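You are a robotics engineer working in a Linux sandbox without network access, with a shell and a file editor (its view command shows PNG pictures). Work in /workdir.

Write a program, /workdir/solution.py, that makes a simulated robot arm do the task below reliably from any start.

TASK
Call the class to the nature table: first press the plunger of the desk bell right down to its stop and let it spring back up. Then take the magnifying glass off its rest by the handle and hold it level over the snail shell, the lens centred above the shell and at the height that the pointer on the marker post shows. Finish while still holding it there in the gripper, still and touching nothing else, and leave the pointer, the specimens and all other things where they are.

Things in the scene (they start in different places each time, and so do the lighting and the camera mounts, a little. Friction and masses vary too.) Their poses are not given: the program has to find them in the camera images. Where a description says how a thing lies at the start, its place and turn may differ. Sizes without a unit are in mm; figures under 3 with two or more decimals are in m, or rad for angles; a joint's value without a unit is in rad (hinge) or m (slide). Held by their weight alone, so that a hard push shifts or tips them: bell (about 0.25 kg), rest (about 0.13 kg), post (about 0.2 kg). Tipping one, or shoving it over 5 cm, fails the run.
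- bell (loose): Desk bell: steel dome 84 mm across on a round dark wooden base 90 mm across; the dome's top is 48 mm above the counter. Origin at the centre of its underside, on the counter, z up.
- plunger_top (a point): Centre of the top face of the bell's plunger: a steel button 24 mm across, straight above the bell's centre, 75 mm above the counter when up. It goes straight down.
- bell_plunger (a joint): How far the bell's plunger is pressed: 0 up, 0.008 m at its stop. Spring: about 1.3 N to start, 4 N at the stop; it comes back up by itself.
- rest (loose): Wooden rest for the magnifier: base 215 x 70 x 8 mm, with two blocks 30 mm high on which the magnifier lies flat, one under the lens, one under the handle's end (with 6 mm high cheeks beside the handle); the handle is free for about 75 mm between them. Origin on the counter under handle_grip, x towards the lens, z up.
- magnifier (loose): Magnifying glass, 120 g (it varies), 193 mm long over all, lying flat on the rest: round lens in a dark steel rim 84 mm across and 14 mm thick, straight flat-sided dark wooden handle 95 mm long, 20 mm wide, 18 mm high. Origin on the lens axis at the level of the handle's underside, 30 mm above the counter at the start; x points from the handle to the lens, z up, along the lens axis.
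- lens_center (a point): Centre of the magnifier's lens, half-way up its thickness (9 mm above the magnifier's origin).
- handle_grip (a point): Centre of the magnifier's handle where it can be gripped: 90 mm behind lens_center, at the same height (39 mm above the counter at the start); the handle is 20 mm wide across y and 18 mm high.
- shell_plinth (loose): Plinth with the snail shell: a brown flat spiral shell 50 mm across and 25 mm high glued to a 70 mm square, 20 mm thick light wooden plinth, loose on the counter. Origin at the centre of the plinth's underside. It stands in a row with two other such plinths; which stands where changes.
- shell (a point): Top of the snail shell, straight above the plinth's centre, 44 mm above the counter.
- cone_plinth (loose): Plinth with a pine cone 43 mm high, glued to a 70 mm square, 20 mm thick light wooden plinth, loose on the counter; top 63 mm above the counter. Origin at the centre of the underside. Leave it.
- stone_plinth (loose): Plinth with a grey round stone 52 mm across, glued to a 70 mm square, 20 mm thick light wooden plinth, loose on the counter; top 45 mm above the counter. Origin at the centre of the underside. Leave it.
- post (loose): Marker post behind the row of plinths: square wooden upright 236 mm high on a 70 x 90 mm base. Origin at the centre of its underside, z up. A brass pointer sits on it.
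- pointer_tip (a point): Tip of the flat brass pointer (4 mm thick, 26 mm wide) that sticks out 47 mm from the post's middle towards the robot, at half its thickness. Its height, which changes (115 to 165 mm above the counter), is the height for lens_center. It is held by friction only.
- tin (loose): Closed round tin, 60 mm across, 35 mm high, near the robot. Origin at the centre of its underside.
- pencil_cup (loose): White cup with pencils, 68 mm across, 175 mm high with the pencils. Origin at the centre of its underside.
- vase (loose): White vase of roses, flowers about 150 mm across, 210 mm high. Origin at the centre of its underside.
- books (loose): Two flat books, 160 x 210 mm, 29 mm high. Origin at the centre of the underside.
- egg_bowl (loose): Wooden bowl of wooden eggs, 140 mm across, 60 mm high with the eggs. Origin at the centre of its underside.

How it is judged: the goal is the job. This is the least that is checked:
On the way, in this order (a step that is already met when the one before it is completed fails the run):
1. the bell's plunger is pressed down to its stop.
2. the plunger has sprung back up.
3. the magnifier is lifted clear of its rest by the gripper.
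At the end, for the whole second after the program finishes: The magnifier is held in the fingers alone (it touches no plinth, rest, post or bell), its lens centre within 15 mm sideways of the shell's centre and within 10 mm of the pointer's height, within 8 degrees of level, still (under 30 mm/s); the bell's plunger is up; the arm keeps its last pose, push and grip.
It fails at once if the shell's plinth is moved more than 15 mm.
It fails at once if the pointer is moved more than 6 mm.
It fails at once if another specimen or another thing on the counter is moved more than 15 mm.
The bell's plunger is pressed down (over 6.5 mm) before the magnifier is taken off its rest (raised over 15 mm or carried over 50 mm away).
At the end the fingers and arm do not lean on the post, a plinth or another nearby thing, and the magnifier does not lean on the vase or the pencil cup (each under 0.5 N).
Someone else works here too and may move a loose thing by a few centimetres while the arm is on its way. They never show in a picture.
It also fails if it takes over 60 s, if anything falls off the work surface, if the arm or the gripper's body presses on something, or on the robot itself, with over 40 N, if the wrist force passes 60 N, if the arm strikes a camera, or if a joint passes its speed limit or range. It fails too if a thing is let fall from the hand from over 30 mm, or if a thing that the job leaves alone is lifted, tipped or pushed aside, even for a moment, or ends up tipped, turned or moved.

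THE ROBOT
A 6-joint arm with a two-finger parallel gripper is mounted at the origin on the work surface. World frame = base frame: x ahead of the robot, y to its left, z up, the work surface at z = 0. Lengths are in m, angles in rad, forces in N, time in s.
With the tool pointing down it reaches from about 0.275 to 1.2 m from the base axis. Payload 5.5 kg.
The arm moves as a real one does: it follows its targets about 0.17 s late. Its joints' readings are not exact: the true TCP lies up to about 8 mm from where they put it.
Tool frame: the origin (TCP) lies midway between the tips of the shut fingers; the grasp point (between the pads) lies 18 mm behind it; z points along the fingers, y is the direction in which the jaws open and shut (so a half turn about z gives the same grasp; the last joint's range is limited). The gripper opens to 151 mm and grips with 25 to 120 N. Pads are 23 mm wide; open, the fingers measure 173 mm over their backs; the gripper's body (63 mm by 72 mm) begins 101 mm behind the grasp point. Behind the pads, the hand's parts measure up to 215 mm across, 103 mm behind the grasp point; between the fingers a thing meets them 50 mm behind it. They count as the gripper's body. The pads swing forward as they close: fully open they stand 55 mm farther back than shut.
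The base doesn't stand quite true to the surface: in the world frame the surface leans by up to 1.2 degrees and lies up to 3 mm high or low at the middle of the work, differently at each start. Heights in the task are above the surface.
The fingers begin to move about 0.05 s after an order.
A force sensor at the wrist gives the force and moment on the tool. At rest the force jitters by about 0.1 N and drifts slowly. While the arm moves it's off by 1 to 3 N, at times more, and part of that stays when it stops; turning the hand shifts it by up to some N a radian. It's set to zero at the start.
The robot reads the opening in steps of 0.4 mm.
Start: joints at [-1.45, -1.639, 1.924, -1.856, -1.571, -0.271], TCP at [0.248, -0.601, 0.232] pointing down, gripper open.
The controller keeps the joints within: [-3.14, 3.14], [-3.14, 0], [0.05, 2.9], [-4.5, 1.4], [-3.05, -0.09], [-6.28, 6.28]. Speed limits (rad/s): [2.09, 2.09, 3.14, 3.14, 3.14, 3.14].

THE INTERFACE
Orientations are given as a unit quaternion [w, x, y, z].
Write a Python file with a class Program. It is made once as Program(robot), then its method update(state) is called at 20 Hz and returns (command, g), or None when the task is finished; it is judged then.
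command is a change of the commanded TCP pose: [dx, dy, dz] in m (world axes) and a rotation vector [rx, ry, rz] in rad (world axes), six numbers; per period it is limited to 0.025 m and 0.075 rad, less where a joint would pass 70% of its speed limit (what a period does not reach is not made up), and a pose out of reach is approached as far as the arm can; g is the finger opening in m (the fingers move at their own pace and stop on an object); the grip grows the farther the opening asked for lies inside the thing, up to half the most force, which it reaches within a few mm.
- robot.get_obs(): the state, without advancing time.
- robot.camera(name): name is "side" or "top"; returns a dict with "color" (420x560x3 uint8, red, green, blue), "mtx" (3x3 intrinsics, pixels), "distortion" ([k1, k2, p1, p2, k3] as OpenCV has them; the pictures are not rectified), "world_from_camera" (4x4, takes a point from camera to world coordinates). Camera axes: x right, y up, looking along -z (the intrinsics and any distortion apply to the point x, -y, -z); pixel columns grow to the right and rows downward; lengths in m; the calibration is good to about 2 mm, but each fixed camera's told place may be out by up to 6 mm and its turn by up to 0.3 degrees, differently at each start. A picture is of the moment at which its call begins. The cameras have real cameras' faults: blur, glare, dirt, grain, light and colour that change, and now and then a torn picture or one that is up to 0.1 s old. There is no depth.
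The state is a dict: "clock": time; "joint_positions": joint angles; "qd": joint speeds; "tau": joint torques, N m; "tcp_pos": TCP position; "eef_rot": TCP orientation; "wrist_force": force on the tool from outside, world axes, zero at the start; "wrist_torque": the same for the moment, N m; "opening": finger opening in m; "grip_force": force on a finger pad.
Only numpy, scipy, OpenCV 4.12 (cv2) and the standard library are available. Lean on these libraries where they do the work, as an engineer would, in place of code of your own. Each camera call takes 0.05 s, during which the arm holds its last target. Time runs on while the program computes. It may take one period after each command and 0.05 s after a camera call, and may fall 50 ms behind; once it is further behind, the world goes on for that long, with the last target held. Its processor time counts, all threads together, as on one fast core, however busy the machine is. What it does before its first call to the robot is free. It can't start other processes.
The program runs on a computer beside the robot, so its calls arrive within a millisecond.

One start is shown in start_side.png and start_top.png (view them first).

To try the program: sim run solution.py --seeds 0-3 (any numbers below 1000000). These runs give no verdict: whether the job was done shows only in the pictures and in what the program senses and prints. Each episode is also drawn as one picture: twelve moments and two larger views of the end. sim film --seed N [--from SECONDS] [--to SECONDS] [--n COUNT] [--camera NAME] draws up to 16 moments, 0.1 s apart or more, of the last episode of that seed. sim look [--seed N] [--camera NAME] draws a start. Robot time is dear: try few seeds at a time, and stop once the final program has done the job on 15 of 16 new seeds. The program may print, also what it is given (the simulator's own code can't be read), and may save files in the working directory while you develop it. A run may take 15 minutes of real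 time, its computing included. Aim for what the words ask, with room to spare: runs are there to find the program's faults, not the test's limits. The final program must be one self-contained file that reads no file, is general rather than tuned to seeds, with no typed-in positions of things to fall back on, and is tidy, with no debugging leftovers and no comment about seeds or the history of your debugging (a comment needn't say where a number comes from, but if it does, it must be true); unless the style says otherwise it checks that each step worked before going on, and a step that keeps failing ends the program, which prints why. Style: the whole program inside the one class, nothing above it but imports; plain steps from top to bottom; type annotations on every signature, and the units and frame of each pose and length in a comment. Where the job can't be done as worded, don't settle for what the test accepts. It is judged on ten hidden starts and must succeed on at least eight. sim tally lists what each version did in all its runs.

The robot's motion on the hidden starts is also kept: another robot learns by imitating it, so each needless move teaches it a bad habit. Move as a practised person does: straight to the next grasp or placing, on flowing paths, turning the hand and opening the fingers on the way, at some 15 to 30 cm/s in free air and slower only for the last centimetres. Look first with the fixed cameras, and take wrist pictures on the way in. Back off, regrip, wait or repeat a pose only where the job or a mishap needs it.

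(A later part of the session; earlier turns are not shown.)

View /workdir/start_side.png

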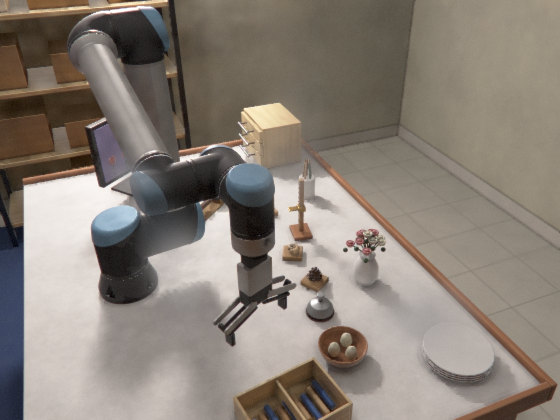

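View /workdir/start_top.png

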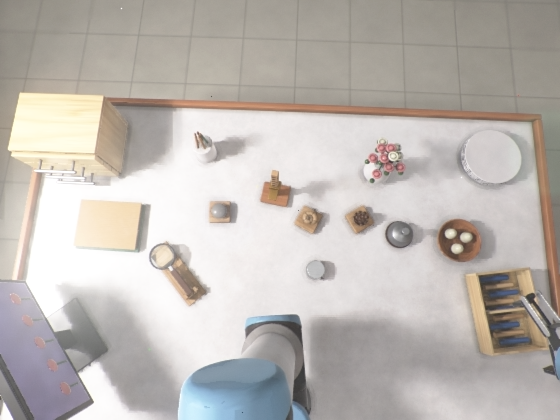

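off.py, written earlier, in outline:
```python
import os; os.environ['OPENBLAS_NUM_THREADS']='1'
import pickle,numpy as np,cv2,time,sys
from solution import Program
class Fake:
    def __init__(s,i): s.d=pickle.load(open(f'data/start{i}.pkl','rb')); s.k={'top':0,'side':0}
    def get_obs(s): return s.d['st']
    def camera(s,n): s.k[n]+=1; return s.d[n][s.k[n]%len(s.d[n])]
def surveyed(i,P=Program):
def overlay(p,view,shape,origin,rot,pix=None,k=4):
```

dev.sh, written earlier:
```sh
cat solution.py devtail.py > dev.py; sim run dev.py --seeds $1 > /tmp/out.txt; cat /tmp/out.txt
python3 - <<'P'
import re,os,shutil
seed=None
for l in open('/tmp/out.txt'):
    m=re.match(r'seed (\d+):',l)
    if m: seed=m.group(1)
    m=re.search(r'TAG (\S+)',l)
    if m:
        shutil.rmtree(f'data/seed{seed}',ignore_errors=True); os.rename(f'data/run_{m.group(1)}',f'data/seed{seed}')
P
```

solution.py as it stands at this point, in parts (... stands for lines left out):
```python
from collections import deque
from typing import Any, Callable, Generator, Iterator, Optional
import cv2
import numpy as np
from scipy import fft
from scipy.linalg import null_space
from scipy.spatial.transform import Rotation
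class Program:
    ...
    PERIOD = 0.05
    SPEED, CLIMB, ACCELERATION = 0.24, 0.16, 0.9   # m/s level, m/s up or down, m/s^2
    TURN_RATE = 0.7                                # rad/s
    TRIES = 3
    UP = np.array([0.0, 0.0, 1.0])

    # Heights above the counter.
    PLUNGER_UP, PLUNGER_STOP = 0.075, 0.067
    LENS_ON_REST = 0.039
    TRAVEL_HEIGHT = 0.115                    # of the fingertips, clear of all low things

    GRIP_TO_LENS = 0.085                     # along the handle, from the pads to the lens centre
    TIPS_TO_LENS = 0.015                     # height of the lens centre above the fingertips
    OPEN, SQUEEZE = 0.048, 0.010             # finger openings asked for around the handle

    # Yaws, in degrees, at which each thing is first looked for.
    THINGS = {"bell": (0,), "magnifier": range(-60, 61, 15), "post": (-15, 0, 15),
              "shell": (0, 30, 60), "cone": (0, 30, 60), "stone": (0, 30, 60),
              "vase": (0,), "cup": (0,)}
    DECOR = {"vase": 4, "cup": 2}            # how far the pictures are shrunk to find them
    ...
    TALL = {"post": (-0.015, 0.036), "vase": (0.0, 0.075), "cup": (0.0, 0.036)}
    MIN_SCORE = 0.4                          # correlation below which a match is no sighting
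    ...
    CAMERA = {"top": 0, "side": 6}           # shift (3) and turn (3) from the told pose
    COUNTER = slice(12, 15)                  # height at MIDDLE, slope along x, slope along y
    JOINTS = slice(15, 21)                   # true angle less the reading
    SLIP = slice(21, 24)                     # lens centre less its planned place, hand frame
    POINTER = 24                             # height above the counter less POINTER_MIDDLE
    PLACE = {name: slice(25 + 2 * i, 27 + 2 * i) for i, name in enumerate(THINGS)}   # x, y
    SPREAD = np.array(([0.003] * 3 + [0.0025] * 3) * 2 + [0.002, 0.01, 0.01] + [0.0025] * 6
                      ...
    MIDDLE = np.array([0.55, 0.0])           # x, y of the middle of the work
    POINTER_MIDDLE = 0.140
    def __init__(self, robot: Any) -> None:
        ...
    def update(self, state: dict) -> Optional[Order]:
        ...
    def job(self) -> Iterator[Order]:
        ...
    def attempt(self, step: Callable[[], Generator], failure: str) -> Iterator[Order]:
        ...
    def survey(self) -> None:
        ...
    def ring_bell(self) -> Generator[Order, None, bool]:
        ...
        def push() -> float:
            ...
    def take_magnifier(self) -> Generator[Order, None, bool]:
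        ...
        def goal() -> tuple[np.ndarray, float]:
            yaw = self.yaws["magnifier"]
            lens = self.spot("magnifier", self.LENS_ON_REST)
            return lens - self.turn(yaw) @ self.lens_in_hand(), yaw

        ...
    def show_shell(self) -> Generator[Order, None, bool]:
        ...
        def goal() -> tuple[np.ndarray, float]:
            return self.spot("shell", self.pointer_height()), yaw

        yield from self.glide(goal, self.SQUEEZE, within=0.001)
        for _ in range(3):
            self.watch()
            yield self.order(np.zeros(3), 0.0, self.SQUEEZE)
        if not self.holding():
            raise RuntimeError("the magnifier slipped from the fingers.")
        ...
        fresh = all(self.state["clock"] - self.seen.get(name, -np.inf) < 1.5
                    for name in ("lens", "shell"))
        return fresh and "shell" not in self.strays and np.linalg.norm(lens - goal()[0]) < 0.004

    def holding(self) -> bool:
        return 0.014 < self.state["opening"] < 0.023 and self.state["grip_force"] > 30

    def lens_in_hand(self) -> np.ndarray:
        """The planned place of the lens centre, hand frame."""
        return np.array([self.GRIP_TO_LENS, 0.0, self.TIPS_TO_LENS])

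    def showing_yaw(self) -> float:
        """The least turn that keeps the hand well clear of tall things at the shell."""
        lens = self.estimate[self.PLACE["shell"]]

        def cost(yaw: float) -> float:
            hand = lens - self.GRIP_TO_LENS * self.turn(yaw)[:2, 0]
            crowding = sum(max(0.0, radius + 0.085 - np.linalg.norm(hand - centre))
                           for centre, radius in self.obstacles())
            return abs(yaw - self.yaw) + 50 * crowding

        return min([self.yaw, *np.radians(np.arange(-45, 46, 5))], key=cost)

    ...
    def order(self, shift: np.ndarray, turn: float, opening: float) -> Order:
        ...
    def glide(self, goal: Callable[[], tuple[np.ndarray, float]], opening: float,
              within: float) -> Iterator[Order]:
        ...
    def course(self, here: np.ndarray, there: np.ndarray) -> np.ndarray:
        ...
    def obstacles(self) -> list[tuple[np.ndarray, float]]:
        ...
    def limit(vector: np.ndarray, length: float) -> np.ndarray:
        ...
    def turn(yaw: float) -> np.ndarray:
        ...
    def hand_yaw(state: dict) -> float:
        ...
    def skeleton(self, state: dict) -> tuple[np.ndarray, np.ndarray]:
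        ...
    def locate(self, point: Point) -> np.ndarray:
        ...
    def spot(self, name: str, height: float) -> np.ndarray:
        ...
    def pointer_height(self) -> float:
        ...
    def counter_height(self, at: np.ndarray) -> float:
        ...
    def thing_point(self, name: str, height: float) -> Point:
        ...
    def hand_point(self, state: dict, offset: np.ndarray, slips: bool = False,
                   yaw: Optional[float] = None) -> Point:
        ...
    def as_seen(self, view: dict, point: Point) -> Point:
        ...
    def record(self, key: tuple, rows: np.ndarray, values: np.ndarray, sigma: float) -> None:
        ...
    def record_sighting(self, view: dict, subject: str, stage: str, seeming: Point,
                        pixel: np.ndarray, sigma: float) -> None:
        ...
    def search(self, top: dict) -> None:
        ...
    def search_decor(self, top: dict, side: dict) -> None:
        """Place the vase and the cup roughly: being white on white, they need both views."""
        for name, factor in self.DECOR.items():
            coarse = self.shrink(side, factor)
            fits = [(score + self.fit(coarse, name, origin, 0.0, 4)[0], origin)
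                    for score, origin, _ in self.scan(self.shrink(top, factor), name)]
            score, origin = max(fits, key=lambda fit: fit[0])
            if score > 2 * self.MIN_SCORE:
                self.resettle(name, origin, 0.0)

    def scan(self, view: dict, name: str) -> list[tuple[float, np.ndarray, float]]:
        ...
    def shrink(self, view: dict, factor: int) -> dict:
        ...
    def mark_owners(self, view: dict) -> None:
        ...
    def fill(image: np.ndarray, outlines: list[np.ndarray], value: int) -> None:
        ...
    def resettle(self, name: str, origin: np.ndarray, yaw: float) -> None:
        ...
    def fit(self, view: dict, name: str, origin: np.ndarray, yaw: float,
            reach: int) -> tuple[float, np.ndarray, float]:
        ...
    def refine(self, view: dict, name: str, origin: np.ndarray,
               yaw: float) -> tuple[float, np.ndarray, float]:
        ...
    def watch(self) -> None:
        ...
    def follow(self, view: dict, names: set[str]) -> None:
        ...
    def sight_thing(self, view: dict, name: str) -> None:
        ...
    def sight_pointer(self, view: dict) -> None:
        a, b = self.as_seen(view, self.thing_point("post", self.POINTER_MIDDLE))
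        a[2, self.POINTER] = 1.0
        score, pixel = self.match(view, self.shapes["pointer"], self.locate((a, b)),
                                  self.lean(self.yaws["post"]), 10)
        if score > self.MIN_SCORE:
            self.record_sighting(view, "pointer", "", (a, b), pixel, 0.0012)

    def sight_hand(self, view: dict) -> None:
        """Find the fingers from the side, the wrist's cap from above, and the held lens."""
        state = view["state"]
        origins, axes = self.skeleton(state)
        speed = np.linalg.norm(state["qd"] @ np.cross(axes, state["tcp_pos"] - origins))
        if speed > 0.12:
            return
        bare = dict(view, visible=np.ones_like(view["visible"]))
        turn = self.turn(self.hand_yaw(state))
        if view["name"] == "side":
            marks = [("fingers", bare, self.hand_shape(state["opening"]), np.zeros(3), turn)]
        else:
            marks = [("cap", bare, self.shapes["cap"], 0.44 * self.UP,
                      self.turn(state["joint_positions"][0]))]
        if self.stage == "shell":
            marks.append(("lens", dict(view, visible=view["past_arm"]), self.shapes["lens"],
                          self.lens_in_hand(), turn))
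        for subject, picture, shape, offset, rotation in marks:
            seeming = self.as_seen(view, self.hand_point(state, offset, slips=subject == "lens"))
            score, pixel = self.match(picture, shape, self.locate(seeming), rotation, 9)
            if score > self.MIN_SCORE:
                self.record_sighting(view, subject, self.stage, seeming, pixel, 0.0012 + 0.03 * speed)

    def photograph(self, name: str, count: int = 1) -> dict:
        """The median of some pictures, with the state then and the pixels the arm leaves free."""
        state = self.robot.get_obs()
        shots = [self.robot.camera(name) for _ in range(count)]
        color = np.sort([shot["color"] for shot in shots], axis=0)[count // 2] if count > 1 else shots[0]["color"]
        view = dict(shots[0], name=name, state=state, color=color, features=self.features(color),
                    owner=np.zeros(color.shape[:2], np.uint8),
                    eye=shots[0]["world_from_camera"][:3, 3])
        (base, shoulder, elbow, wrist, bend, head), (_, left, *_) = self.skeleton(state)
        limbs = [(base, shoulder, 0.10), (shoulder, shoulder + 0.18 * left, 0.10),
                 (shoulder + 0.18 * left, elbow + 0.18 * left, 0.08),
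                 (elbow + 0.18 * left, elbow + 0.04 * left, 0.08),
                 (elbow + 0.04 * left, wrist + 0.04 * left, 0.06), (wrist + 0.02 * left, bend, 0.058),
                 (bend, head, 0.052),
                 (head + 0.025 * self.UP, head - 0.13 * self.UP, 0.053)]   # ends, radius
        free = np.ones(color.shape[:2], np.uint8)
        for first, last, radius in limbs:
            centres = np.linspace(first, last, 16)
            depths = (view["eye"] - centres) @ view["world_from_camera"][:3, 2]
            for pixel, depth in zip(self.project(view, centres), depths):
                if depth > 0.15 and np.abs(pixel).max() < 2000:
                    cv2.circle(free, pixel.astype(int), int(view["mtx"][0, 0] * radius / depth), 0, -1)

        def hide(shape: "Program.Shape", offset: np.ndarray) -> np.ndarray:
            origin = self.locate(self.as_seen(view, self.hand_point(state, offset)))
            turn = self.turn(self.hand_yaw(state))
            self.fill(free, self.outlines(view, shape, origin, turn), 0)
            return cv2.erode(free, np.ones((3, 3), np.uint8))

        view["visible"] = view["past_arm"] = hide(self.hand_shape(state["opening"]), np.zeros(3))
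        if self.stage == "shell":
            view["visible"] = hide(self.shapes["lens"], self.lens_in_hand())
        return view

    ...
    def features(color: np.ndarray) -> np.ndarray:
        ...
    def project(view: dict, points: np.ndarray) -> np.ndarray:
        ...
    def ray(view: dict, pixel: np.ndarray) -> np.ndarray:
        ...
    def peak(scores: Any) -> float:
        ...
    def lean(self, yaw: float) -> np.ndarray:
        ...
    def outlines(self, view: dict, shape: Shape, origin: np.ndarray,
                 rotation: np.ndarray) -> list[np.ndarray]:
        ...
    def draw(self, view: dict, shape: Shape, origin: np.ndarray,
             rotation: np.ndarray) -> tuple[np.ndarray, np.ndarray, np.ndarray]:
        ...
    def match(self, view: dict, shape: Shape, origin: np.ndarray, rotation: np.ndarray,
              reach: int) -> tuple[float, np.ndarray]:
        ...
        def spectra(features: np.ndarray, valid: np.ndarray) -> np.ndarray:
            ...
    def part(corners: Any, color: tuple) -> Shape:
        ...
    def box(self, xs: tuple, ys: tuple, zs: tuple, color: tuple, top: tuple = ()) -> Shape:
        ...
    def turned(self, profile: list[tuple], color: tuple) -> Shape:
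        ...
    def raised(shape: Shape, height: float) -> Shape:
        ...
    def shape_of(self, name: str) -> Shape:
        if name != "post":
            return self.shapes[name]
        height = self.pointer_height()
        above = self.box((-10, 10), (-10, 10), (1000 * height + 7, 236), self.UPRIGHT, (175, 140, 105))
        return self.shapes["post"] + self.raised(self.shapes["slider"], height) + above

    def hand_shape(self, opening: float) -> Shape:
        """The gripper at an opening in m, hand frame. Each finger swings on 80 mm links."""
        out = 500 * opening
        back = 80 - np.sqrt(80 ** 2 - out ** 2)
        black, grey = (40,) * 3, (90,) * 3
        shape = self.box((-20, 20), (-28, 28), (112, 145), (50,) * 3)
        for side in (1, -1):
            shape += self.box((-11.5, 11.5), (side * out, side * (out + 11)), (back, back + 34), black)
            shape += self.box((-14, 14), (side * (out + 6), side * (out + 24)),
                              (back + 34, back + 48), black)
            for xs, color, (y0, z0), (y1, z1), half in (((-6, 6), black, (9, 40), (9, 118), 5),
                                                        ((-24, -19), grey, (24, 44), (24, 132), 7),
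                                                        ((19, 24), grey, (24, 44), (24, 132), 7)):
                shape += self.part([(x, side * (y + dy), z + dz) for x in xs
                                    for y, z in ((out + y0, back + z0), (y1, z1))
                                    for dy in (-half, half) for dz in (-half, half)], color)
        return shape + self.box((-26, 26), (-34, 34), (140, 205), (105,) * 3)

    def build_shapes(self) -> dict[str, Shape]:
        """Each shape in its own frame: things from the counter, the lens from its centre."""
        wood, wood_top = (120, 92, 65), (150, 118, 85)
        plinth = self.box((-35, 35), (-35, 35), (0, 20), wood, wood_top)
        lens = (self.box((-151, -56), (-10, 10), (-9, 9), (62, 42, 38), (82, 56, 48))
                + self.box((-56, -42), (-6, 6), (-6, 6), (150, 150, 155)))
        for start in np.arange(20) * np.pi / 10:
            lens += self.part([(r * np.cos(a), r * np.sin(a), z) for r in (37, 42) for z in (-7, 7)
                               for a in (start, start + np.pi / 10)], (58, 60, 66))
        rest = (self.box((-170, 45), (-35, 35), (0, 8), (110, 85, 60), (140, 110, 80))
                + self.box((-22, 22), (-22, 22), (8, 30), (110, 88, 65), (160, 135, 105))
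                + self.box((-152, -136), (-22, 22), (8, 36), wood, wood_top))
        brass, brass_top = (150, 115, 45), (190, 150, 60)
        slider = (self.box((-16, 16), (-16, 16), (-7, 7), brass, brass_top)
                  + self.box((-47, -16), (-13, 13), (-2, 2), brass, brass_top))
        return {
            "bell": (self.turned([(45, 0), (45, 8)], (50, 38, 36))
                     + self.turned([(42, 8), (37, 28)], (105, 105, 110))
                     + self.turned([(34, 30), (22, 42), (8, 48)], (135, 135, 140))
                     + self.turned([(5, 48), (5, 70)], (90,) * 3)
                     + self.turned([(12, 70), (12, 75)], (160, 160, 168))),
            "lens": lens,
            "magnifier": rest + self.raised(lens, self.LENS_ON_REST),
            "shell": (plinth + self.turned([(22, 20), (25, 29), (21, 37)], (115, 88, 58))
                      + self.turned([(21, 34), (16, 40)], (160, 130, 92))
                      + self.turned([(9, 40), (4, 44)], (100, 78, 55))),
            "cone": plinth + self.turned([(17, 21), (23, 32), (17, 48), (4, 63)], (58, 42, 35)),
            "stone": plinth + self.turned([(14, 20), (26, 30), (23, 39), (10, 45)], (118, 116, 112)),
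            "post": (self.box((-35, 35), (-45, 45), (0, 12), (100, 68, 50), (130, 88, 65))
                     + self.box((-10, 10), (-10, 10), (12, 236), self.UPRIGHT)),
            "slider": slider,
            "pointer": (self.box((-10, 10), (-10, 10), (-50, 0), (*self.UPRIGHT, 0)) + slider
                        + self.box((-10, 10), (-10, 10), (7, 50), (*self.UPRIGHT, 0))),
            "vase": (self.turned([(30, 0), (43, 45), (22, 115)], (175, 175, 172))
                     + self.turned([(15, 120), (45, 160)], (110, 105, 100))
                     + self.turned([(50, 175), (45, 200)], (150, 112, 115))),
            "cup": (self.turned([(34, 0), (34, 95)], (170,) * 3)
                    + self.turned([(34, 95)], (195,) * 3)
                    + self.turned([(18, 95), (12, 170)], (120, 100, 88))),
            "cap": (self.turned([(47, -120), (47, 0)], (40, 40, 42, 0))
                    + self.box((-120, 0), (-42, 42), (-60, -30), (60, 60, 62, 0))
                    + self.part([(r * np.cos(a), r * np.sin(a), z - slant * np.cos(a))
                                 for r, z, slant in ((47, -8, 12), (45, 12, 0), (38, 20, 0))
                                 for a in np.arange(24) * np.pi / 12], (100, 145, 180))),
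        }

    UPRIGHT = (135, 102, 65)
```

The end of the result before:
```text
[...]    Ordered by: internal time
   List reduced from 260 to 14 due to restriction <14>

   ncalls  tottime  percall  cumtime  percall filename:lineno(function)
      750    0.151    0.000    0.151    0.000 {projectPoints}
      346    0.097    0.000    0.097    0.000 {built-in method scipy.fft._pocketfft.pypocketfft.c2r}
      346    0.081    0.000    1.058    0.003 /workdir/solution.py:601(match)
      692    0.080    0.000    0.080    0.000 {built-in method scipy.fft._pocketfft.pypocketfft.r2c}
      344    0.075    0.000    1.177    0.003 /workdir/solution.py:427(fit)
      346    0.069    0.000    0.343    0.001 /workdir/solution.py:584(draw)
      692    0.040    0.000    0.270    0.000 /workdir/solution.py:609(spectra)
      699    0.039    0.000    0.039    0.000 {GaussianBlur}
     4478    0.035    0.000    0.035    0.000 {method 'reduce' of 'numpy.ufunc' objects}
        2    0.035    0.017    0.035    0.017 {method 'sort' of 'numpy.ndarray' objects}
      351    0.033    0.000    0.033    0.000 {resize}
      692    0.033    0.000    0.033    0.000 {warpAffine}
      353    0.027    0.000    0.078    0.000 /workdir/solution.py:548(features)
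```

```bash
cd /workdir; sed -i 's/if score > 2 \* self.MIN_SCORE:/if score > 0.7:/' solution.py; python3 off.py 8 10| sed 's/bell.*vase/vase/'; bash dev.sh 2,7,11,17
cat > an.py <<'E'
from off import *
def loadrun(i):
    d=pickle.load(open(f'data/seed{i}/log.pkl','rb')); return d
def pics(i):
    import glob; return sum((pickle.load(open(f,'rb')) for f in sorted(glob.glob(f'data/seed{i}/pics*'))),[])
if __name__=='__main__':
  for i in sys.argv[1:]:
    d=loadrun(i); L=d['log']; est=L[-1]['est']
    t=np.array([l['st']['clock'] for l in L]); dt=np.diff(t)
    print(f'--- seed {i}: T={t[-1]:.1f} max dt {dt[1:].max():.2f} n(dt>.11)={(dt[1:]>.11).sum()} cpu max {max(l["cpu"] for l in L[1:])*1e3:.0f}ms H={140+est[24]*1e3:.1f} slip',est[21:24]*1e3,'plane',est[12]*1e3//.1/10,np.degrees(est[13:15]))
    print('  ',' '.join(f"{k[0][:4]}/{k[1][0]}/{k[2][:1]}{np.mean([a@est-b for a,b in g],0)}".replace(' ','') if 0 else f"{k[0][:4]}/{k[1][0]}/{k[2][:1]}={np.linalg.norm(np.mean([(a@est-b)/np.linalg.norm(a[0,[0,1,2,6,7,8]] if k[1]!='touch' else 2000) for a,b in g],0))*1e3:.1f}" for k,g in d['evidence'].items() if k[1]!='rough'))
    b=[l['st'] for l in L if l['stage']=='bell']; k=int(np.argmax([s['wrist_force'][2] for s in b])); print('   press F',b[k]['wrist_force'],'grip',round(b[k]['grip_force'],1))
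    m=[l['st'] for l in L if l['stage']=='magnifier'][-16:]+[l['st'] for l in L if l['stage']=='shell'][:1]
    print('   close',' '.join(f"{s['opening']*1e3:.0f}:{s['grip_force']:.1f}" for s in m if s['opening']<.04),'F',m[-1]['wrist_force'])
E
python3 an.py 2 7 11 17
```

```text
 8 2.2s H=145 vase 0.17 0.18 (0.76,-0.26) cup 0.50 0.40 (0.76, 0.26) 
 9 2.1s H=134 vase 0.20 0.10 (0.76,-0.22) cup 0.46 0.53 (0.70, 0.27) 
seed 2: ran (13.61 s, 0.51 s of it while the program computed)
  peaks (forces smoothed over 0.04 s; joint_speed as a share of its limit): {'wrist_N': 11.57, 'joint_speed': 0.27}; upsets: ['bell was moved 19 mm at 2.2 s']
  printed:
    bell 0.0; MOVED bell t=2.31 stage bell by [17. -9.] 0 tcp dist 0.089
    magnifier 4.81; shell 10.26; Holding the lens over the shell, 125 mm up.
    TAG 322250
seed 7: ran (15.7 s, 0.45 s of it while the program computed)
  peaks (forces smoothed over 0.04 s; joint_speed as a share of its limit): {'wrist_N': 11.6, 'joint_speed': 0.32}
  printed:
    bell 0.0; magnifier 7.0; shell 12.3; Holding the lens over the shell, 140 mm up.
    TAG 300441
seed 11: ran (13.27 s, 0.27 s of it while the program computed)
  peaks (forces smoothed over 0.04 s; joint_speed as a share of its limit): {'wrist_N': 12.07, 'joint_speed': 0.32}
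  printed:
    bell 0.0; magnifier 4.42; shell 9.87; Holding the lens over the shell, 137 mm up.
    TAG 312396
seed 17: ran (12.42 s, 0.28 s of it while the program computed)
  peaks (forces smoothed over 0.04 s; joint_speed as a share of its limit): {'wrist_N': 11.84, 'joint_speed': 0.29}
  printed:
    bell 0.0; magnifier 4.33; shell 9.28; Holding the lens over the shell, 132 mm up.
    TAG 347750
seed 2 drawn, picture: /workdir/pics/film_24_2.png
seed 7 drawn, picture: /workdir/pics/film_24_7.png
seed 11 drawn, picture: /workdir/pics/film_24_11.png
seed 17 drawn, picture: /workdir/pics/film_24_17.png
4 run
--- seed 2: T=12.3 max dt 0.15 n(dt>.11)=1 cpu max 214ms H=125.3 slip [-0.5 -0.  -0.3] plane 0.1 [0.3 0.2]
   cone/t/=0.4 magn/t/=0.1 post/t/=0.2 shel/t/=0.7 ston/t/=0.5 cone/s/=0.5 post/s/=0.3 shel/s/=0.9 ston/s/=0.8 poin/s/=0.2 bell/t/=0.1 bell/s/=0.1 fing/s/b=2.4 cap/t/b=2.2 bell/t/b=0.1 magn/s/=0.2 fing/s/m=7.6 cap/t/m=1.1 lens/s/s=0.5 cap/t/s=0.5 fing/s/s=2.6
   press F [-1.8  2.8 12.4] grip 6.0
   close 37:0.0 33:0.0 29:0.0 25:0.0 21:0.0 19:33.3 18:59.5 F [-0.6  0.   7.3]
--- seed 7: T=14.4 max dt 0.15 n(dt>.11)=1 cpu max 171ms H=140.4 slip [-0.3 -0.  -0.8] plane 2.3 [0.3 1.1]
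   bell/t/=0.5 cone/t/=0.0 magn/t/=0.5 post/t/=1.2 shel/t/=0.6 ston/t/=0.0 magn/s/=0.4 post/s/=1.2 shel/s/=0.6 poin/s/=0.1 bell/s/=0.5 cap/t/b=4.6 fing/s/b=2.5 bell/t/b=0.2 fing/s/m=4.4 cap/t/m=2.5 cap/t/s=2.1 fing/s/s=6.2 lens/s/s=0.3
   press F [-2.6 -0.6 12.6] grip 6.2
   close 37:0.0 33:0.0 29:0.0 25:0.0 21:0.0 19:30.4 17:59.8 F [-0.8  0.2  7.1]
--- seed 11: T=12.0 max dt 0.15 n(dt>.11)=1 cpu max 192ms H=136.9 slip [ 0.7 -0.2 -2.9] plane 0.1 [ 0.1 -0.4]
   bell/t/=0.1 cone/t/=0.0 magn/t/=0.3 post/t/=0.8 shel/t/=0.3 ston/t/=0.4 bell/s/=0.2 magn/s/=0.3 post/s/=0.6 shel/s/=0.5 ston/s/=0.4 poin/s/=0.3 cap/t/b=2.4 fing/s/b=1.9 bell/t/b=0.0 cap/t/m=1.7 fing/s/m=15.3 cap/t/s=1.3 fing/s/s=1.9 lens/s/s=1.4
   press F [-1.2  2.  13.1] grip 6.5
   close 37:0.0 33:0.0 29:0.0 25:0.0 21:0.0 18:29.3 17:59.8 F [-0.7  0.5  8.5]
--- seed 17: T=11.1 max dt 0.15 n(dt>.11)=1 cpu max 171ms H=132.1 slip [-0.1 -0.1 -1.1] plane 0.2 [0.3 0.4]
   bell/t/=0.1 cone/t/=0.4 magn/t/=0.2 post/t/=0.2 shel/t/=0.4 ston/t/=0.7 bell/s/=0.2 cone/s/=0.7 post/s/=0.1 shel/s/=0.7 ston/s/=1.1 poin/s/=0.0 cap/t/b=2.0 fing/s/b=0.4 bell/t/b=0.2 magn/s/=0.3 fing/s/m=0.8 cap/t/m=1.5 fing/s/s=4.3 lens/s/s=0.3 cap/t/s=1.3
   press F [-1.5  2.4 12.4] grip 6.3
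   close 37:0.0 33:0.0 29:0.0 25:0.0 21:0.0 19:31.8 17:59.6 F [-0.8  0.3  7.7]
```

```bash
cd /workdir; cat > t10.py <<'E'
from an import *
class R:
    def get_obs(s): return s.st
    def camera(s,n): return s.cam
ims=[]
for i in sys.argv[1:]:
    d=loadrun(i); p=Program(R()); p.estimate=d['log'][-1]['est']; r=p.robot; out={}
    for n,r.st,r.cam,stage in pics(i)[6:]:
        st=r.st; o,ax=p.skeleton(st); v=np.linalg.norm(st['qd']@np.cross(ax,st['tcp_pos']-o))
        if v>.12: continue
        p.stage=stage; V=p.photograph(n); b=dict(V,visible=V['visible']*0+1); T=p.turn(p.hand_yaw(st))
        M=[('fing',b,p.hand_shape(st['opening']),np.zeros(3),T)] if n=='side' else [('cap',b,p.shapes['cap'],.44*p.UP,p.turn(st['joint_positions'][0]))]
        if stage=='shell': M.append(('lens'+n,dict(V,visible=V['past_arm']),p.shapes['lens'],p.lens_in_hand(),T))
        for s,pv,sh,off,Rr in M:
            o=p.locate(p.as_seen(V,p.hand_point(st,off,slips=s[0]=='l'))); sc,px=p.match(pv,sh,o,Rr,9); e=px-p.project(V,o)[0]
            out.setdefault((stage,s),[]).append(f'{sc:.2f}({e[0]:.1f},{e[1]:.1f})')
            if s=='fing' and len(out[stage,s])%3==1: ims.append(overlay(p,V,sh,o,Rr,None,3))
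    print(i); [print('  ',k,' '.join(v)) for k,v in out.items()]
sheet(ims)
E
python3 t10.py 2 7 11 17
```

View /workdir/pics/z.png

View /workdir/pics/film_24_2.png

```text
2
   ('bell', 'cap') 0.00(-8.0,-8.0) 0.73(-1.1,-0.3) 0.74(-1.1,-0.3) 0.74(-1.2,-0.2)
   ('bell', 'fing') 0.53(0.4,-0.7) 0.54(0.2,-0.7) 0.54(0.2,-0.7)
   ('magnifier', 'fing') 0.48(0.3,-0.1) 0.44(0.3,-0.7) 0.44(0.3,-1.0) 0.44(0.3,-1.3) 0.45(0.2,-1.7) 0.45(0.2,-1.9) 0.45(0.2,-1.9) 0.44(0.2,-1.9) 0.44(0.2,-1.9) 0.43(0.3,-2.0)
   ('magnifier', 'cap') 0.72(0.5,-0.2) 0.71(0.4,-0.3) 0.71(0.6,-0.1) 0.71(0.5,-0.1) 0.71(0.5,-0.1) 0.73(0.5,-0.1) 0.72(0.5,-0.1) 0.71(0.5,-0.1) 0.73(0.5,-0.0)
   ('shell', 'fing') 0.40(0.3,0.1) 0.41(0.7,0.3) 0.39(0.5,0.2)
   ('shell', 'lensside') 0.76(-0.1,0.0) 0.77(-0.2,0.0) 0.77(-0.1,0.0)
   ('shell', 'cap') 0.74(0.1,0.0) 0.72(-0.1,0.8) 0.70(0.1,-0.1)
   ('shell', 'lenstop') 0.31(0.3,-0.3) 0.29(-0.2,0.2) 0.29(0.2,-0.2)
7
   ('bell', 'cap') 0.00(-8.0,-8.0) 0.71(1.8,1.8) 0.70(1.8,1.6) 0.68(1.8,1.6)
   ('bell', 'fing') 0.37(0.4,-2.5) 0.37(0.3,-3.0) 0.36(0.3,-4.0) 0.40(0.9,2.8)
   ('magnifier', 'fing') 0.43(0.6,-1.3) 0.40(0.7,-1.2) 0.38(0.5,-1.4) 0.37(0.6,-1.8) 0.38(0.7,-2.1) 0.38(0.6,-2.4) 0.39(0.6,-2.4)
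   ('magnifier', 'cap') 0.74(-0.7,0.9) 0.74(-0.6,0.9) 0.76(-0.8,0.9) 0.76(-0.7,0.9) 0.75(-0.7,0.9) 0.76(-0.7,1.0) 0.76(-0.7,1.0)
   ('shell', 'cap') 0.82(-0.2,1.1) 0.81(0.2,1.1) 0.81(-0.1,1.1) 0.81(-0.1,1.1)
   ('shell', 'lenstop') 0.03(-5.7,-7.6) 0.02(-8.2,1.8) 0.02(-5.1,-3.2) 0.01(-5.9,-0.6)
   ('shell', 'fing') 0.44(0.6,-0.1) 0.45(0.3,-4.1) 0.45(0.3,-5.1)
   ('shell', 'lensside') 0.61(-0.1,0.1) 0.60(-0.1,0.1) 0.60(-0.0,0.1)
11
   ('bell', 'cap') 0.00(-8.0,-8.0) 0.75(-1.3,-0.4) 0.67(-1.4,-0.3) 0.69(-1.3,-0.3)
   ('bell', 'fing') 0.61(0.0,-0.6) 0.57(0.1,-0.7) 0.57(-0.1,-1.0)
   ('magnifier', 'cap') 0.61(0.1,-0.2) 0.69(0.2,0.5) 0.66(0.6,0.8) 0.63(0.6,0.8) 0.70(0.4,0.6) 0.61(0.6,0.8) 0.65(0.5,0.6) 0.68(0.3,0.7) 0.61(0.6,0.8)
   ('magnifier', 'fing') 0.44(-0.9,-7.1) 0.43(-0.1,5.3) 0.42(-0.1,5.0) 0.49(-0.0,5.2) 0.44(-0.1,4.9) 0.45(-0.1,5.1) 0.51(-0.1,5.3) 0.47(-0.1,5.8) 0.54(-0.1,5.6)
   ('shell', 'cap') 0.65(-0.2,0.6) 0.67(-0.3,0.5) 0.64(-0.2,0.6) 0.66(-0.4,0.7)
   ('shell', 'lenstop') 0.12(8.6,1.1) 0.11(6.0,3.7) 0.09(6.3,4.2) 0.10(5.3,4.8)
   ('shell', 'fing') 0.52(-0.0,-0.4) 0.56(-0.0,-0.8) 0.55(-0.0,-0.4) 0.56(-0.0,-0.4)
   ('shell', 'lensside') 0.51(0.2,0.4) 0.54(0.1,0.3) 0.53(0.2,0.3) 0.54(0.2,0.3)
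17
   ('bell', 'cap') 0.00(-8.0,-8.0) 0.76(-1.2,0.4) 0.65(-1.2,0.1) 0.63(-1.2,-0.1) 0.67(-1.2,-0.1)
   ('bell', 'fing') 0.40(0.1,0.0) 0.40(0.1,-0.0) 0.40(0.2,1.6)
   ('magnifier', 'fing') 0.43(0.1,-0.2) 0.37(0.0,-0.8) 0.39(0.1,-1.0) 0.38(0.1,-0.7) 0.36(0.1,-1.2) 0.36(0.1,-0.8) 0.35(0.1,-1.3)
   ('magnifier', 'cap') 0.73(0.3,0.4) 0.73(0.4,0.4) 0.72(0.4,0.5) 0.73(0.5,0.6) 0.72(0.5,0.6) 0.72(0.5,0.6) 0.73(0.5,0.5)
   ('shell', 'fing') 0.41(0.2,-0.6) 0.42(0.3,-1.6) 0.41(0.2,-1.1) 0.41(0.2,-1.1)
   ('shell', 'lensside') 0.63(0.1,0.0) 0.62(-0.0,0.0) 0.64(-0.0,0.1) 0.63(-0.1,0.1)
   ('shell', 'cap') 0.73(-1.0,0.9) 0.73(-0.1,0.4) 0.73(-0.1,0.4)
   ('shell', 'lenstop') 0.06(6.7,-3.4) 0.08(6.2,-0.9) 0.08(5.9,-0.4)
```

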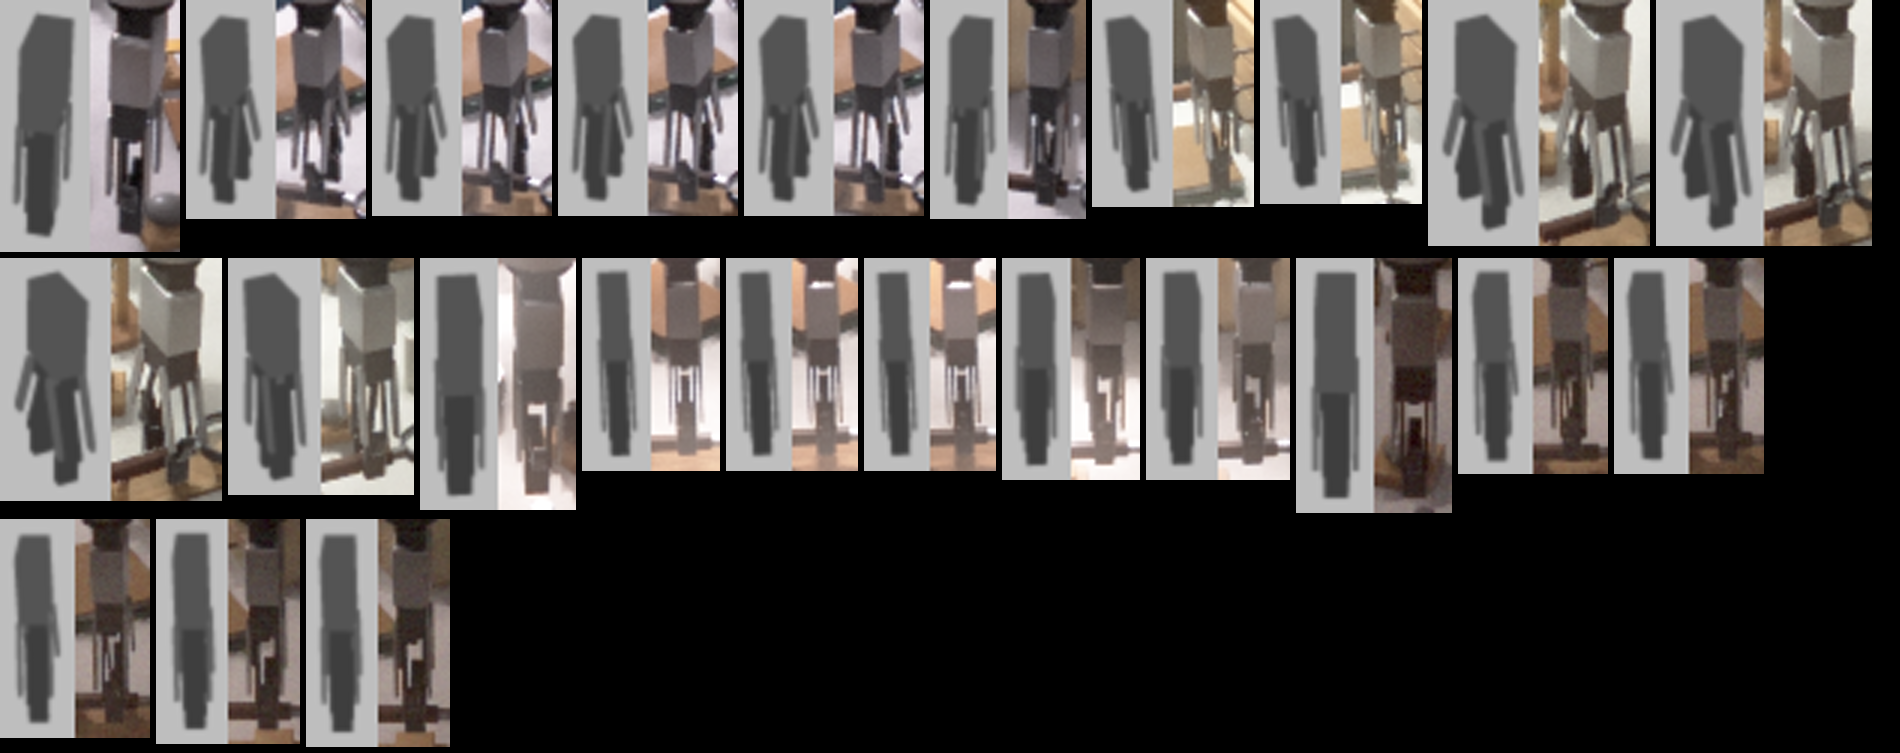

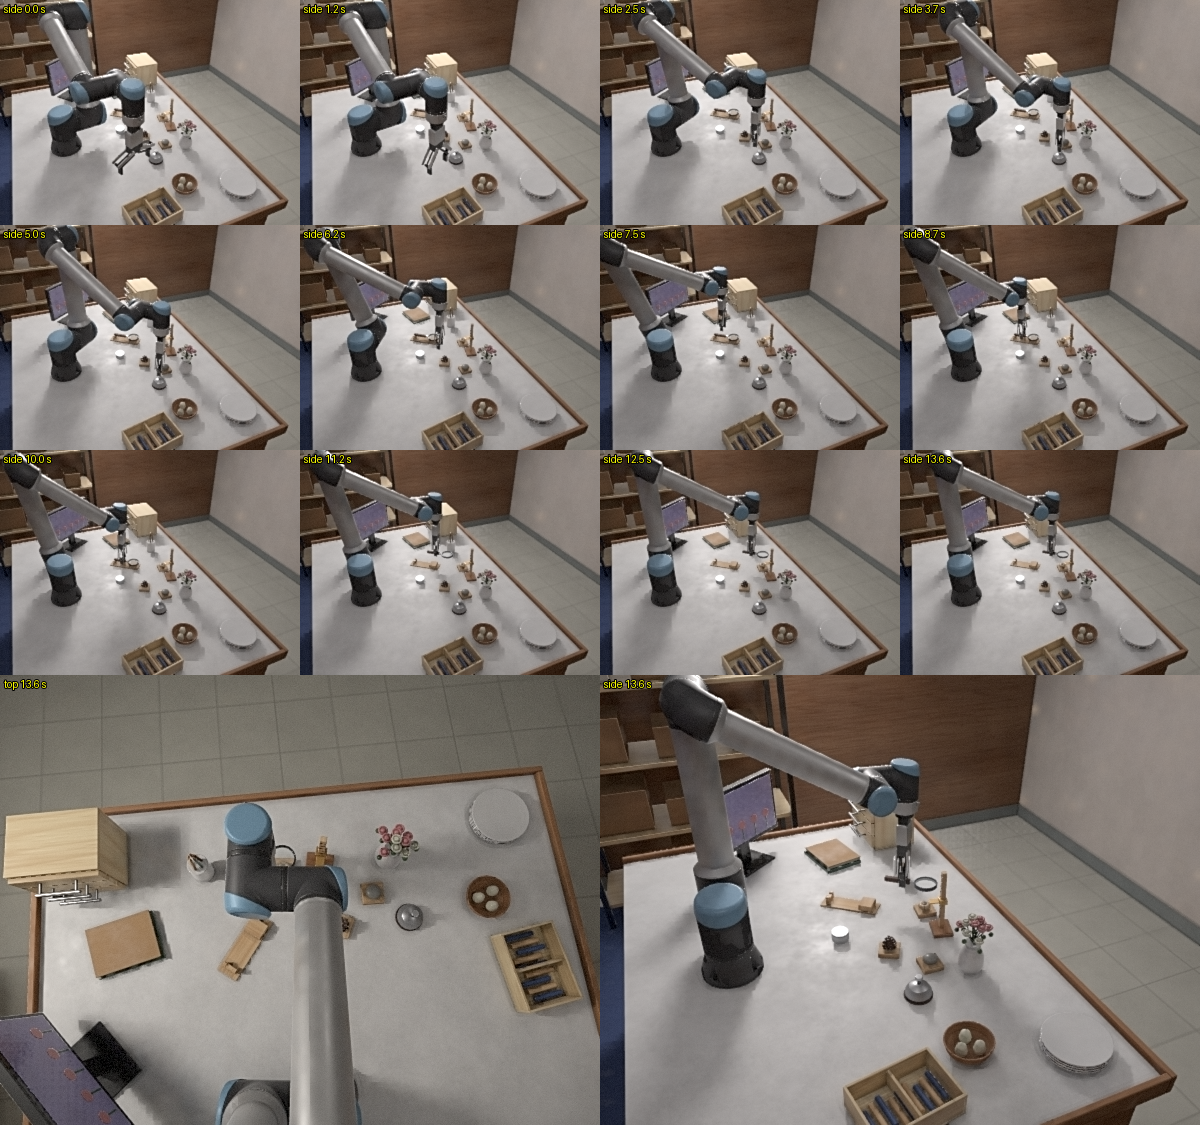

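```bash
cd /workdir; python3 - <<'E'
s=open('solution.py').read()
a=s.index('    def sight_hand');b=s.index('    def photograph')
s=s[:a]+'''    def sight_hand(self, view: dict) -> None:
        """Find the blue cap on top of the wrist and the held lens, unless they move fast."""
        state = view["state"]
        origins, axes = self.skeleton(state)
        speed = np.linalg.norm(state["qd"] @ np.cross(axes, state["tcp_pos"] - origins))
        marks = []   # name, pixels to use, place in the hand frame, yaw
        if view["name"] == "top":
            marks.append(("cap", np.ones_like(view["visible"]), self.CAP_HEIGHT * self.UP,
                          state["joint_positions"][0]))
        if self.stage == "shell":
            marks.append(("lens", view["past_arm"], self.LENS, self.hand_yaw(state)))
        for name, visible, offset, yaw in marks if speed < 0.17 else []:
            seeming = self.as_seen(view, self.hand_point(state, offset, slips=name == "lens"))
            score, pixel = self.match(dict(view, visible=visible), self.shapes[name],
                                      self.locate(seeming), self.turn(yaw), 12)
            if score > self.MIN_SCORE:
                self.record_sighting(view, name, self.stage, seeming, pixel, 0.001 + 0.02 * speed)

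'''+s[b:]
a=s.index('    def lens_in_hand');b=s.index('    def showing_yaw')
s=s[:a]+s[b:]
s=s.replace('self.lens_in_hand()','self.LENS').replace('self.GRIP_TO_LENS','self.LENS[0]')
a=s.index('    GRIP_TO_LENS =');b=s.index('    OPEN, SQ')
s=s[:a]+'''    LENS = np.array([0.085, 0.0, 0.015])     # planned place of the held lens's centre, hand frame
    CAP_HEIGHT = 0.44                        # of the wrist's blue cap, hand frame
'''+s[b:]
a=s.index('    def hand_shape');b=s.index('    def build_shapes')
s=s[:a]+'''    def hand_shape(self, opening: float) -> Shape:
        """The gripper's bulk at an opening in m, hand frame. The fingers swing on 80 mm links."""
        out = 500 * opening
        back = 80 - np.sqrt(80 ** 2 - out ** 2)
        grey = (90, 90, 90)
        shape = self.box((-24, 24), (-36, 36), (115, 290), grey)
        for side in (1, -1):
            shape += self.box((-12, 12), (side * out, side * (out + 12)), (back, back + 40), grey)
            shape += self.part([(x, side * y, z) for x in (-22, 22) for y, z in
                                ((out, back + 36), (out + 32, back + 46), (0, 115), (30, 138))], grey)
        return shape

'''+s[b:]
open('solution.py','w').write(s)
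E
cat > replay.py <<'E'
from an import *
class Rb:
    def get_obs(s): return s.P[s.k][1]
    def camera(s,n): assert s.P[s.k][0]==n; s.k+=1; return s.P[s.k-1][2]
def replay(i,P=Program):
    d=loadrun(i); r=Rb(); r.P=pics(i); r.k=0; p=P(r); p.survey(); L=d['log']
    while r.k<len(r.P):
        n,st,_,stage=r.P[r.k]
        if stage=='magnifier' and p.stage=='bell':
            a,b=d['evidence']['bell','touch','bell'][-1]; p.record(('bell','touch','bell'),a,b,1)
        p.stage=stage; p.state=st; p.pictures=0 if n=='top' else 1; p.watch()
    return p,d
def cost(p):
    c=np.sum((p.estimate/p.SPREAD)[:24]**2)
    for g in p.evidence.values(): c+=np.mean([np.sum(4*np.log1p(((a@p.estimate-b)/2)**2)) for a,b in g])
    return c
E
cat > t11.py <<'E'
from replay import *
import multiprocessing as mp
def f(a):
    class P(Program):
        CAP_HEIGHT=.44+a[2]/1e3
        def build_shapes(s):
            S=super().build_shapes(); S['cap']=[(c+[a[0]/1e3,a[1]/1e3,0],k) for c,k in S['cap']]; return S
    return [cost(replay(i,P)[0]) for i in sys.argv[1:]]
A=[(0,0,z) for z in(0,-3,-6,-9,-12)]+[(x,0,-6) for x in(-2,2)]+[(0,x,-6) for x in(-2,2)]
with mp.Pool(4) as pool:
    for a,c in zip(A,pool.map(f,A)): print(a,np.array(c),round(sum(c),1))
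E
python3 t11.py 2 7 11 17
python3 - <<'E'
from an import *
L=loadrun(2)['log']
for a,b in zip(L[:-1],L[1:]):
    dt=b['st']['clock']-a['st']['clock']; v=(b['st']['tcp_pos']-a['st']['tcp_pos'])/dt
    print(f"{b['st']['clock']:.2f}",b['stage'][0],(b['st']['tcp_pos']*1e3).round().astype(int),(v*1e3).round().astype(int),round(b['st']['joint_positions'][5],2),round(b['st']['wrist_force'][2],1),end=' | ' if L.index(b)%2 else '\n') if 0 else print(f"{b['st']['clock']:.2f}",b['stage'][0],*(b['st']['tcp_pos']*1e3).round().astype(int),'v',*(v*1e3).round().astype(int),'F',round(b['st']['wrist_force'][2],1),end=' | ')
E
```

```text
(0, 0, 0) [ 9.  23.8 19.4 18.9] 71.1
(0, 0, -3) [ 8.1 20.3 17.2 16.8] 62.4
(0, 0, -6) [ 8.1 17.5 15.5 15.4] 56.5
(0, 0, -9) [ 9.1 16.  14.7 14.8] 54.7
(0, 0, -12) [10.8 15.3 14.6 15.3] 56.0
(-2, 0, -6) [10.6 15.4 13.1 13.5] 52.5
(2, 0, -6) [ 7.5 21.7 19.8 19.1] 68.1
(0, -2, -6) [ 9.1 17.5 18.2 16.8] 61.6
(0, 2, -6) [ 8.7 18.8 14.7 15.4] 57.7
0.86 b 248 -601 232 v 0 0 0 F 0.0 | 0.96 b 249 -600 232 v 6 7 -3 F 0.7 | 1.01 b 250 -598 231 v 30 33 -12 F 1.3 | 1.06 b 254 -594 230 v 68 78 -30 F 0.9 | 1.11 b 258 -589 227 v 93 111 -44 F 1.4 | 1.16 b 264 -582 225 v 114 133 -50 F 0.7 | 1.26 b 276 -568 219 v 122 146 -56 F -0.9 | 1.31 b 282 -561 217 v 121 139 -52 F -0.0 | 1.36 b 290 -552 213 v 154 179 -68 F -1.8 | 1.41 b 298 -542 210 v 160 190 -73 F -1.6 | 1.46 b 306 -533 206 v 157 187 -71 F -1.8 | 1.56 b 320 -516 200 v 142 171 -65 F -1.0 | 1.61 b 327 -508 197 v 129 149 -56 F 0.7 | 1.66 b 334 -499 193 v 158 184 -69 F -0.4 | 1.71 b 343 -490 190 v 162 193 -74 F -1.3 | 1.76 b 350 -480 186 v 158 188 -71 F -0.4 | 1.86 b 365 -463 180 v 142 171 -64 F -0.9 | 1.91 b 371 -456 177 v 129 152 -58 F 1.9 | 1.96 b 379 -446 173 v 159 183 -68 F 0.6 | 2.01 b 387 -437 170 v 162 192 -72 F -0.9 | 2.06 b 395 -427 166 v 158 188 -70 F -1.0 | 2.16 b 409 -410 160 v 142 171 -64 F -0.4 | 2.21 b 416 -403 157 v 130 151 -55 F 0.3 | 2.31 b 430 -385 151 v 146 175 -66 F -0.6 | 2.41 b 443 -370 144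 v 128 152 -62 F -0.2 | 2.51 b 457 -358 138 v 138 123 -63 F 0.0 | 2.61 b 471 -348 132 v 137 92 -62 F -0.4 | 2.71 b 483 -341 125 v 118 72 -65 F -0.7 | 2.81 b 491 -336 118 v 87 51 -78 F -1.2 | 2.91 b 496 -333 108 v 51 29 -93 F -1.1 | 3.01 b 498 -332 99 v 20 13 -97 F -0.7 | 3.11 b 499 -332 91 v 2 0 -74 F -0.6 | 3.21 b 499 -333 86 v 0 -6 -48 F -0.4 | 3.31 b 498 -333 83 v -1 -5 -33 F -0.1 | 3.41 b 498 -334 81 v -1 -4 -22 F 0.0 | 3.46 b 498 -334 80 v -1 -2 -17 F 0.1 | 3.51 b 498 -334 79 v 0 -2 -16 F 0.5 | 3.56 b 498 -334 78 v 0 -1 -16 F 0.1 | 3.61 b 498 -334 78 v 0 -1 -17 F 0.3 | 3.66 b 498 -334 77 v 0 0 -17 F 0.1 | 3.71 b 498 -334 76 v 0 0 -18 F 0.3 | 3.76 b 498 -334 75 v 0 0 -18 F 0.2 | 3.81 b 498 -334 74 v 0 0 -17 F 1.8 | 3.86 b 498 -334 73 v 0 0 -18 F 2.3 | 3.91 b 498 -334 72 v 0 0 -17 F 2.4 | 3.96 b 498 -334 71 v 0 0 -16 F 2.3 | 4.01 b 498 -334 71 v 0 0 -14 F 2.4 | 4.06 b 498 -334 70 v 0 0 -13 F 2.5 | 4.11 b 498 -334 69 v 0 0 -12 F 3.1 | 4.16 b 498 -334 69 v 0 0 -11 F 3.4 | 4.21 b 498 -334 68 v 0 0 -10 F 3.6 | 4.26 b 498 -334 68 v 0 0 -9 F 3.6 | 4.31 b 498 -334 68 v 0 0 -8 F 3.7 | 4.36 b 498 -334 67 v 0 0 -7 F 3.8 | 4.41 b 498 -334 67 v 0 0 -7 F 4.0 | 4.46 b 498 -334 67 v 0 0 -7 F 8.8 | 4.51 b 498 -334 66 v 3 -4 -2 F 12.4 | 4.56 b 498 -334 66 v 1 -2 2 F 9.2 | 4.61 b 498 -334 67 v -2 2 8 F 3.7 | 4.66 b 498 -334 68 v 0 0 19 F 3.5 | 4.71 b 498 -334 69 v 0 0 26 F 3.3 | 4.76 b 498 -334 71 v 0 0 30 F 2.4 | 4.81 m 498 -334 72 v 0 0 32 F 1.5 | 4.86 m 498 -334 74 v -1 1 33 F 0.8 | 4.91 m 498 -334 76 v -2 8 36 F -0.8 | 4.96 m 498 -333 78 v -4 22 48 F -1.2 | 5.01 m 498 -330 82 v -5 43 68 F -1.6 | 5.06 m 497 -327 86 v -7 73 86 F -0.9 | 5.11 m 497 -321 91 v -9 109 97 F -1.1 | 5.21 m 496 -307 100 v -12 147 89 F -0.4 | 5.26 m 495 -298 103 v -15 168 65 F 0.7 | 5.31 m 494 -287 106 v -21 232 59 F -1.4 | 5.36 m 493 -274 108 v -22 247 49 F -0.2 | 5.41 m 492 -262 110 v -23 247 36 F -0.1 | 5.51 m 489 -239 112 v -23 227 22 F -0.0 | 5.56 m 489 -229 113 v -19 205 15 F 0.4 | 5.61 m 487 -216 114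 v -22 252 13 F 0.8 | 5.66 m 486 -203 114 v -25 260 9 F -0.8 | 5.71 m 485 -191 114 v -24 254 7 F 0.1 | 5.81 m 483 -168 115 v -22 229 5 F -1.0 | 5.86 m 482 -157 115 v -19 207 3 F 0.2 | 5.91 m 481 -145 115 v -23 254 2 F 0.7 | 5.96 m 479 -132 115 v -23 259 4 F -0.6 | 6.01 m 478 -119 115 v -24 254 2 F -0.6 | 6.11 m 476 -96 116 v -23 230 1 F 0.0 | 6.16 m 475 -86 116 v -18 207 2 F 0.1 | 6.21 m 474 -73 116 v -22 253 2 F -0.4 | 6.26 m 473 -60 116 v -24 260 1 F 0.3 | 6.31 m 471 -47 116 v -24 254 1 F -0.3 | 6.41 m 469 -24 116 v -23 230 1 F -0.4 | 6.46 m 468 -14 116 v -18 207 2 F 0.5 | 6.51 m 467 -1 116 v -21 253 2 F 0.3 | 6.56 m 466 12 116 v -24 260 1 F -0.7 | 6.61 m 465 24 116 v -24 254 1 F -1.3 | 6.71 m 462 47 116 v -23 229 1 F -1.0 | 6.76 m 462 58 116 v -19 208 1 F -0.0 | 6.81 m 461 70 116 v -21 252 2 F 1.1 | 6.86 m 459 83 116 v -24 259 0 F 0.6 | 6.91 m 458 96 117 v -23 254 2 F 1.4 | 7.01 m 456 119 117 v -22 227 1 F 0.1 | 7.11 m 454 139 117 v -19 200 0 F 1.0 | 7.21 m 452 158 117 v -18 193 -2 F 0.4 | 7.31 m 451 175 116 v -16 171 -9 F 0.6 | 7.41 m 449 189 113 v -13 141 -30 F 0.2 | 7.51 m 449 199 105 v -8 103 -77 F -0.4 | 7.61 m 448 205 92 v -6 60 -126 F 0.8 | 7.71 m 448 208 77 v -3 28 -149 F -1.3 | 7.81 m 447 209 63 v -2 12 -149 F -0.8 | 7.91 m 447 210 50 v -2 5 -122 F -0.8 | 8.01 m 447 210 42 v -1 2 -87 F -0.2 | 8.11 m 447 210 36 v -1 0 -52 F 0.4 | 8.21 m 447 210 34 v -1 2 -26 F -0.3 | 8.31 m 447 210 32 v 0 2 -15 F -0.3 | 8.41 m 447 211 31 v -1 2 -11 F 0.1 | 8.51 m 447 211 30 v 0 1 -10 F -0.1 | 8.61 m 447 211 29 v 0 1 -9 F -0.3 | 8.71 m 447 211 29 v 1 0 -8 F -0.3 | 8.81 m 447 211 28 v 0 0 -7 F 0.0 | 8.91 m 447 211 28 v 0 -2 -2 F 0.1 | 9.01 m 447 211 28 v 1 0 -1 F 0.1 | 9.11 m 447 211 27 v 0 -1 -2 F 0.1 | 9.21 m 447 211 27 v 1 -1 -3 F -0.2 | 9.31 m 447 210 27 v 1 -1 -2 F 0.1 | 9.41 m 447 210 27 v 1 -1 -2 F 0.1 | 9.51 m 447 210 27 v 1 -1 -2 F 0.1 | 9.61 m 447 210 26 v 1 0 -1 F 0.1 | 9.71 m 447 210 26 v 1 0 -2 F 0.1 | 9.81 m 448 210 26 v 1 0 -2 F 0.0 | 9.86 m 448 210 26 v 1 0 -1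 F 0.0 | 9.91 m 448 210 26 v 0 0 -1 F 0.1 | 9.96 m 448 210 26 v 0 0 0 F 0.0 | 10.01 m 448 210 26 v 0 0 0 F 0.1 | 10.06 m 448 210 26 v 0 0 0 F 0.1 | 10.11 m 448 210 26 v 0 0 0 F -0.0 | 10.16 m 448 210 26 v 1 0 0 F -0.0 | 10.21 m 448 210 26 v 6 1 5 F 7.6 | 10.26 s 448 210 26 v 6 1 5 F 7.3 | 10.31 s 448 210 26 v 0 0 0 F 7.2 | 10.36 s 448 210 27 v -3 -1 4 F -0.6 | 10.41 s 448 210 28 v -11 -2 18 F -2.5 | 10.46 s 447 210 30 v -6 -1 50 F -2.5 | 10.51 s 447 210 34 v -1 0 86 F -2.3 | 10.56 s 447 210 40 v 5 -2 116 F -2.4 | 10.66 s 450 209 53 v 27 -12 132 F -1.2 | 10.71 s 452 207 60 v 46 -29 125 F -3.2 | 10.76 s 457 205 68 v 95 -54 158 F -1.8 | 10.81 s 464 201 76 v 132 -70 162 F -0.5 | 10.86 s 471 197 83 v 154 -84 141 F 0.7 | 10.96 s 488 188 92 v 166 -93 96 F 1.0 | 11.01 s 496 183 95 v 158 -93 52 F -0.7 | 11.06 s 506 177 97 v 208 -119 45 F 0.0 | 11.16 s 527 165 100 v 207 -118 31 F -0.3 | 11.26 s 546 155 102 v 187 -108 16 F -1.1 | 11.36 s 565 143 103 v 194 -111 14 F -1.7 | 11.46 s 583 133 104 v 181 -104 12 F -0.7 | 11.56 s 599 124 106 v 157 -91 12 F -0.9 | 11.66 s 612 116 107 v 129 -75 12 F -1.3 | 11.76 s 622 111 108 v 100 -58 13 F -0.6 | 11.86 s 628 107 109 v 61 -36 11 F -1.0 | 11.96 s 631 105 110 v 30 -17 10 F -0.6 | 12.11 s 632 105 111 v 11 -5 7 F -1.3 | 12.21 s 633 104 112 v 2 -1 2 F -1.4 | 12.31 s 633 104 112 v 1 0 1 F -1.4 |
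```

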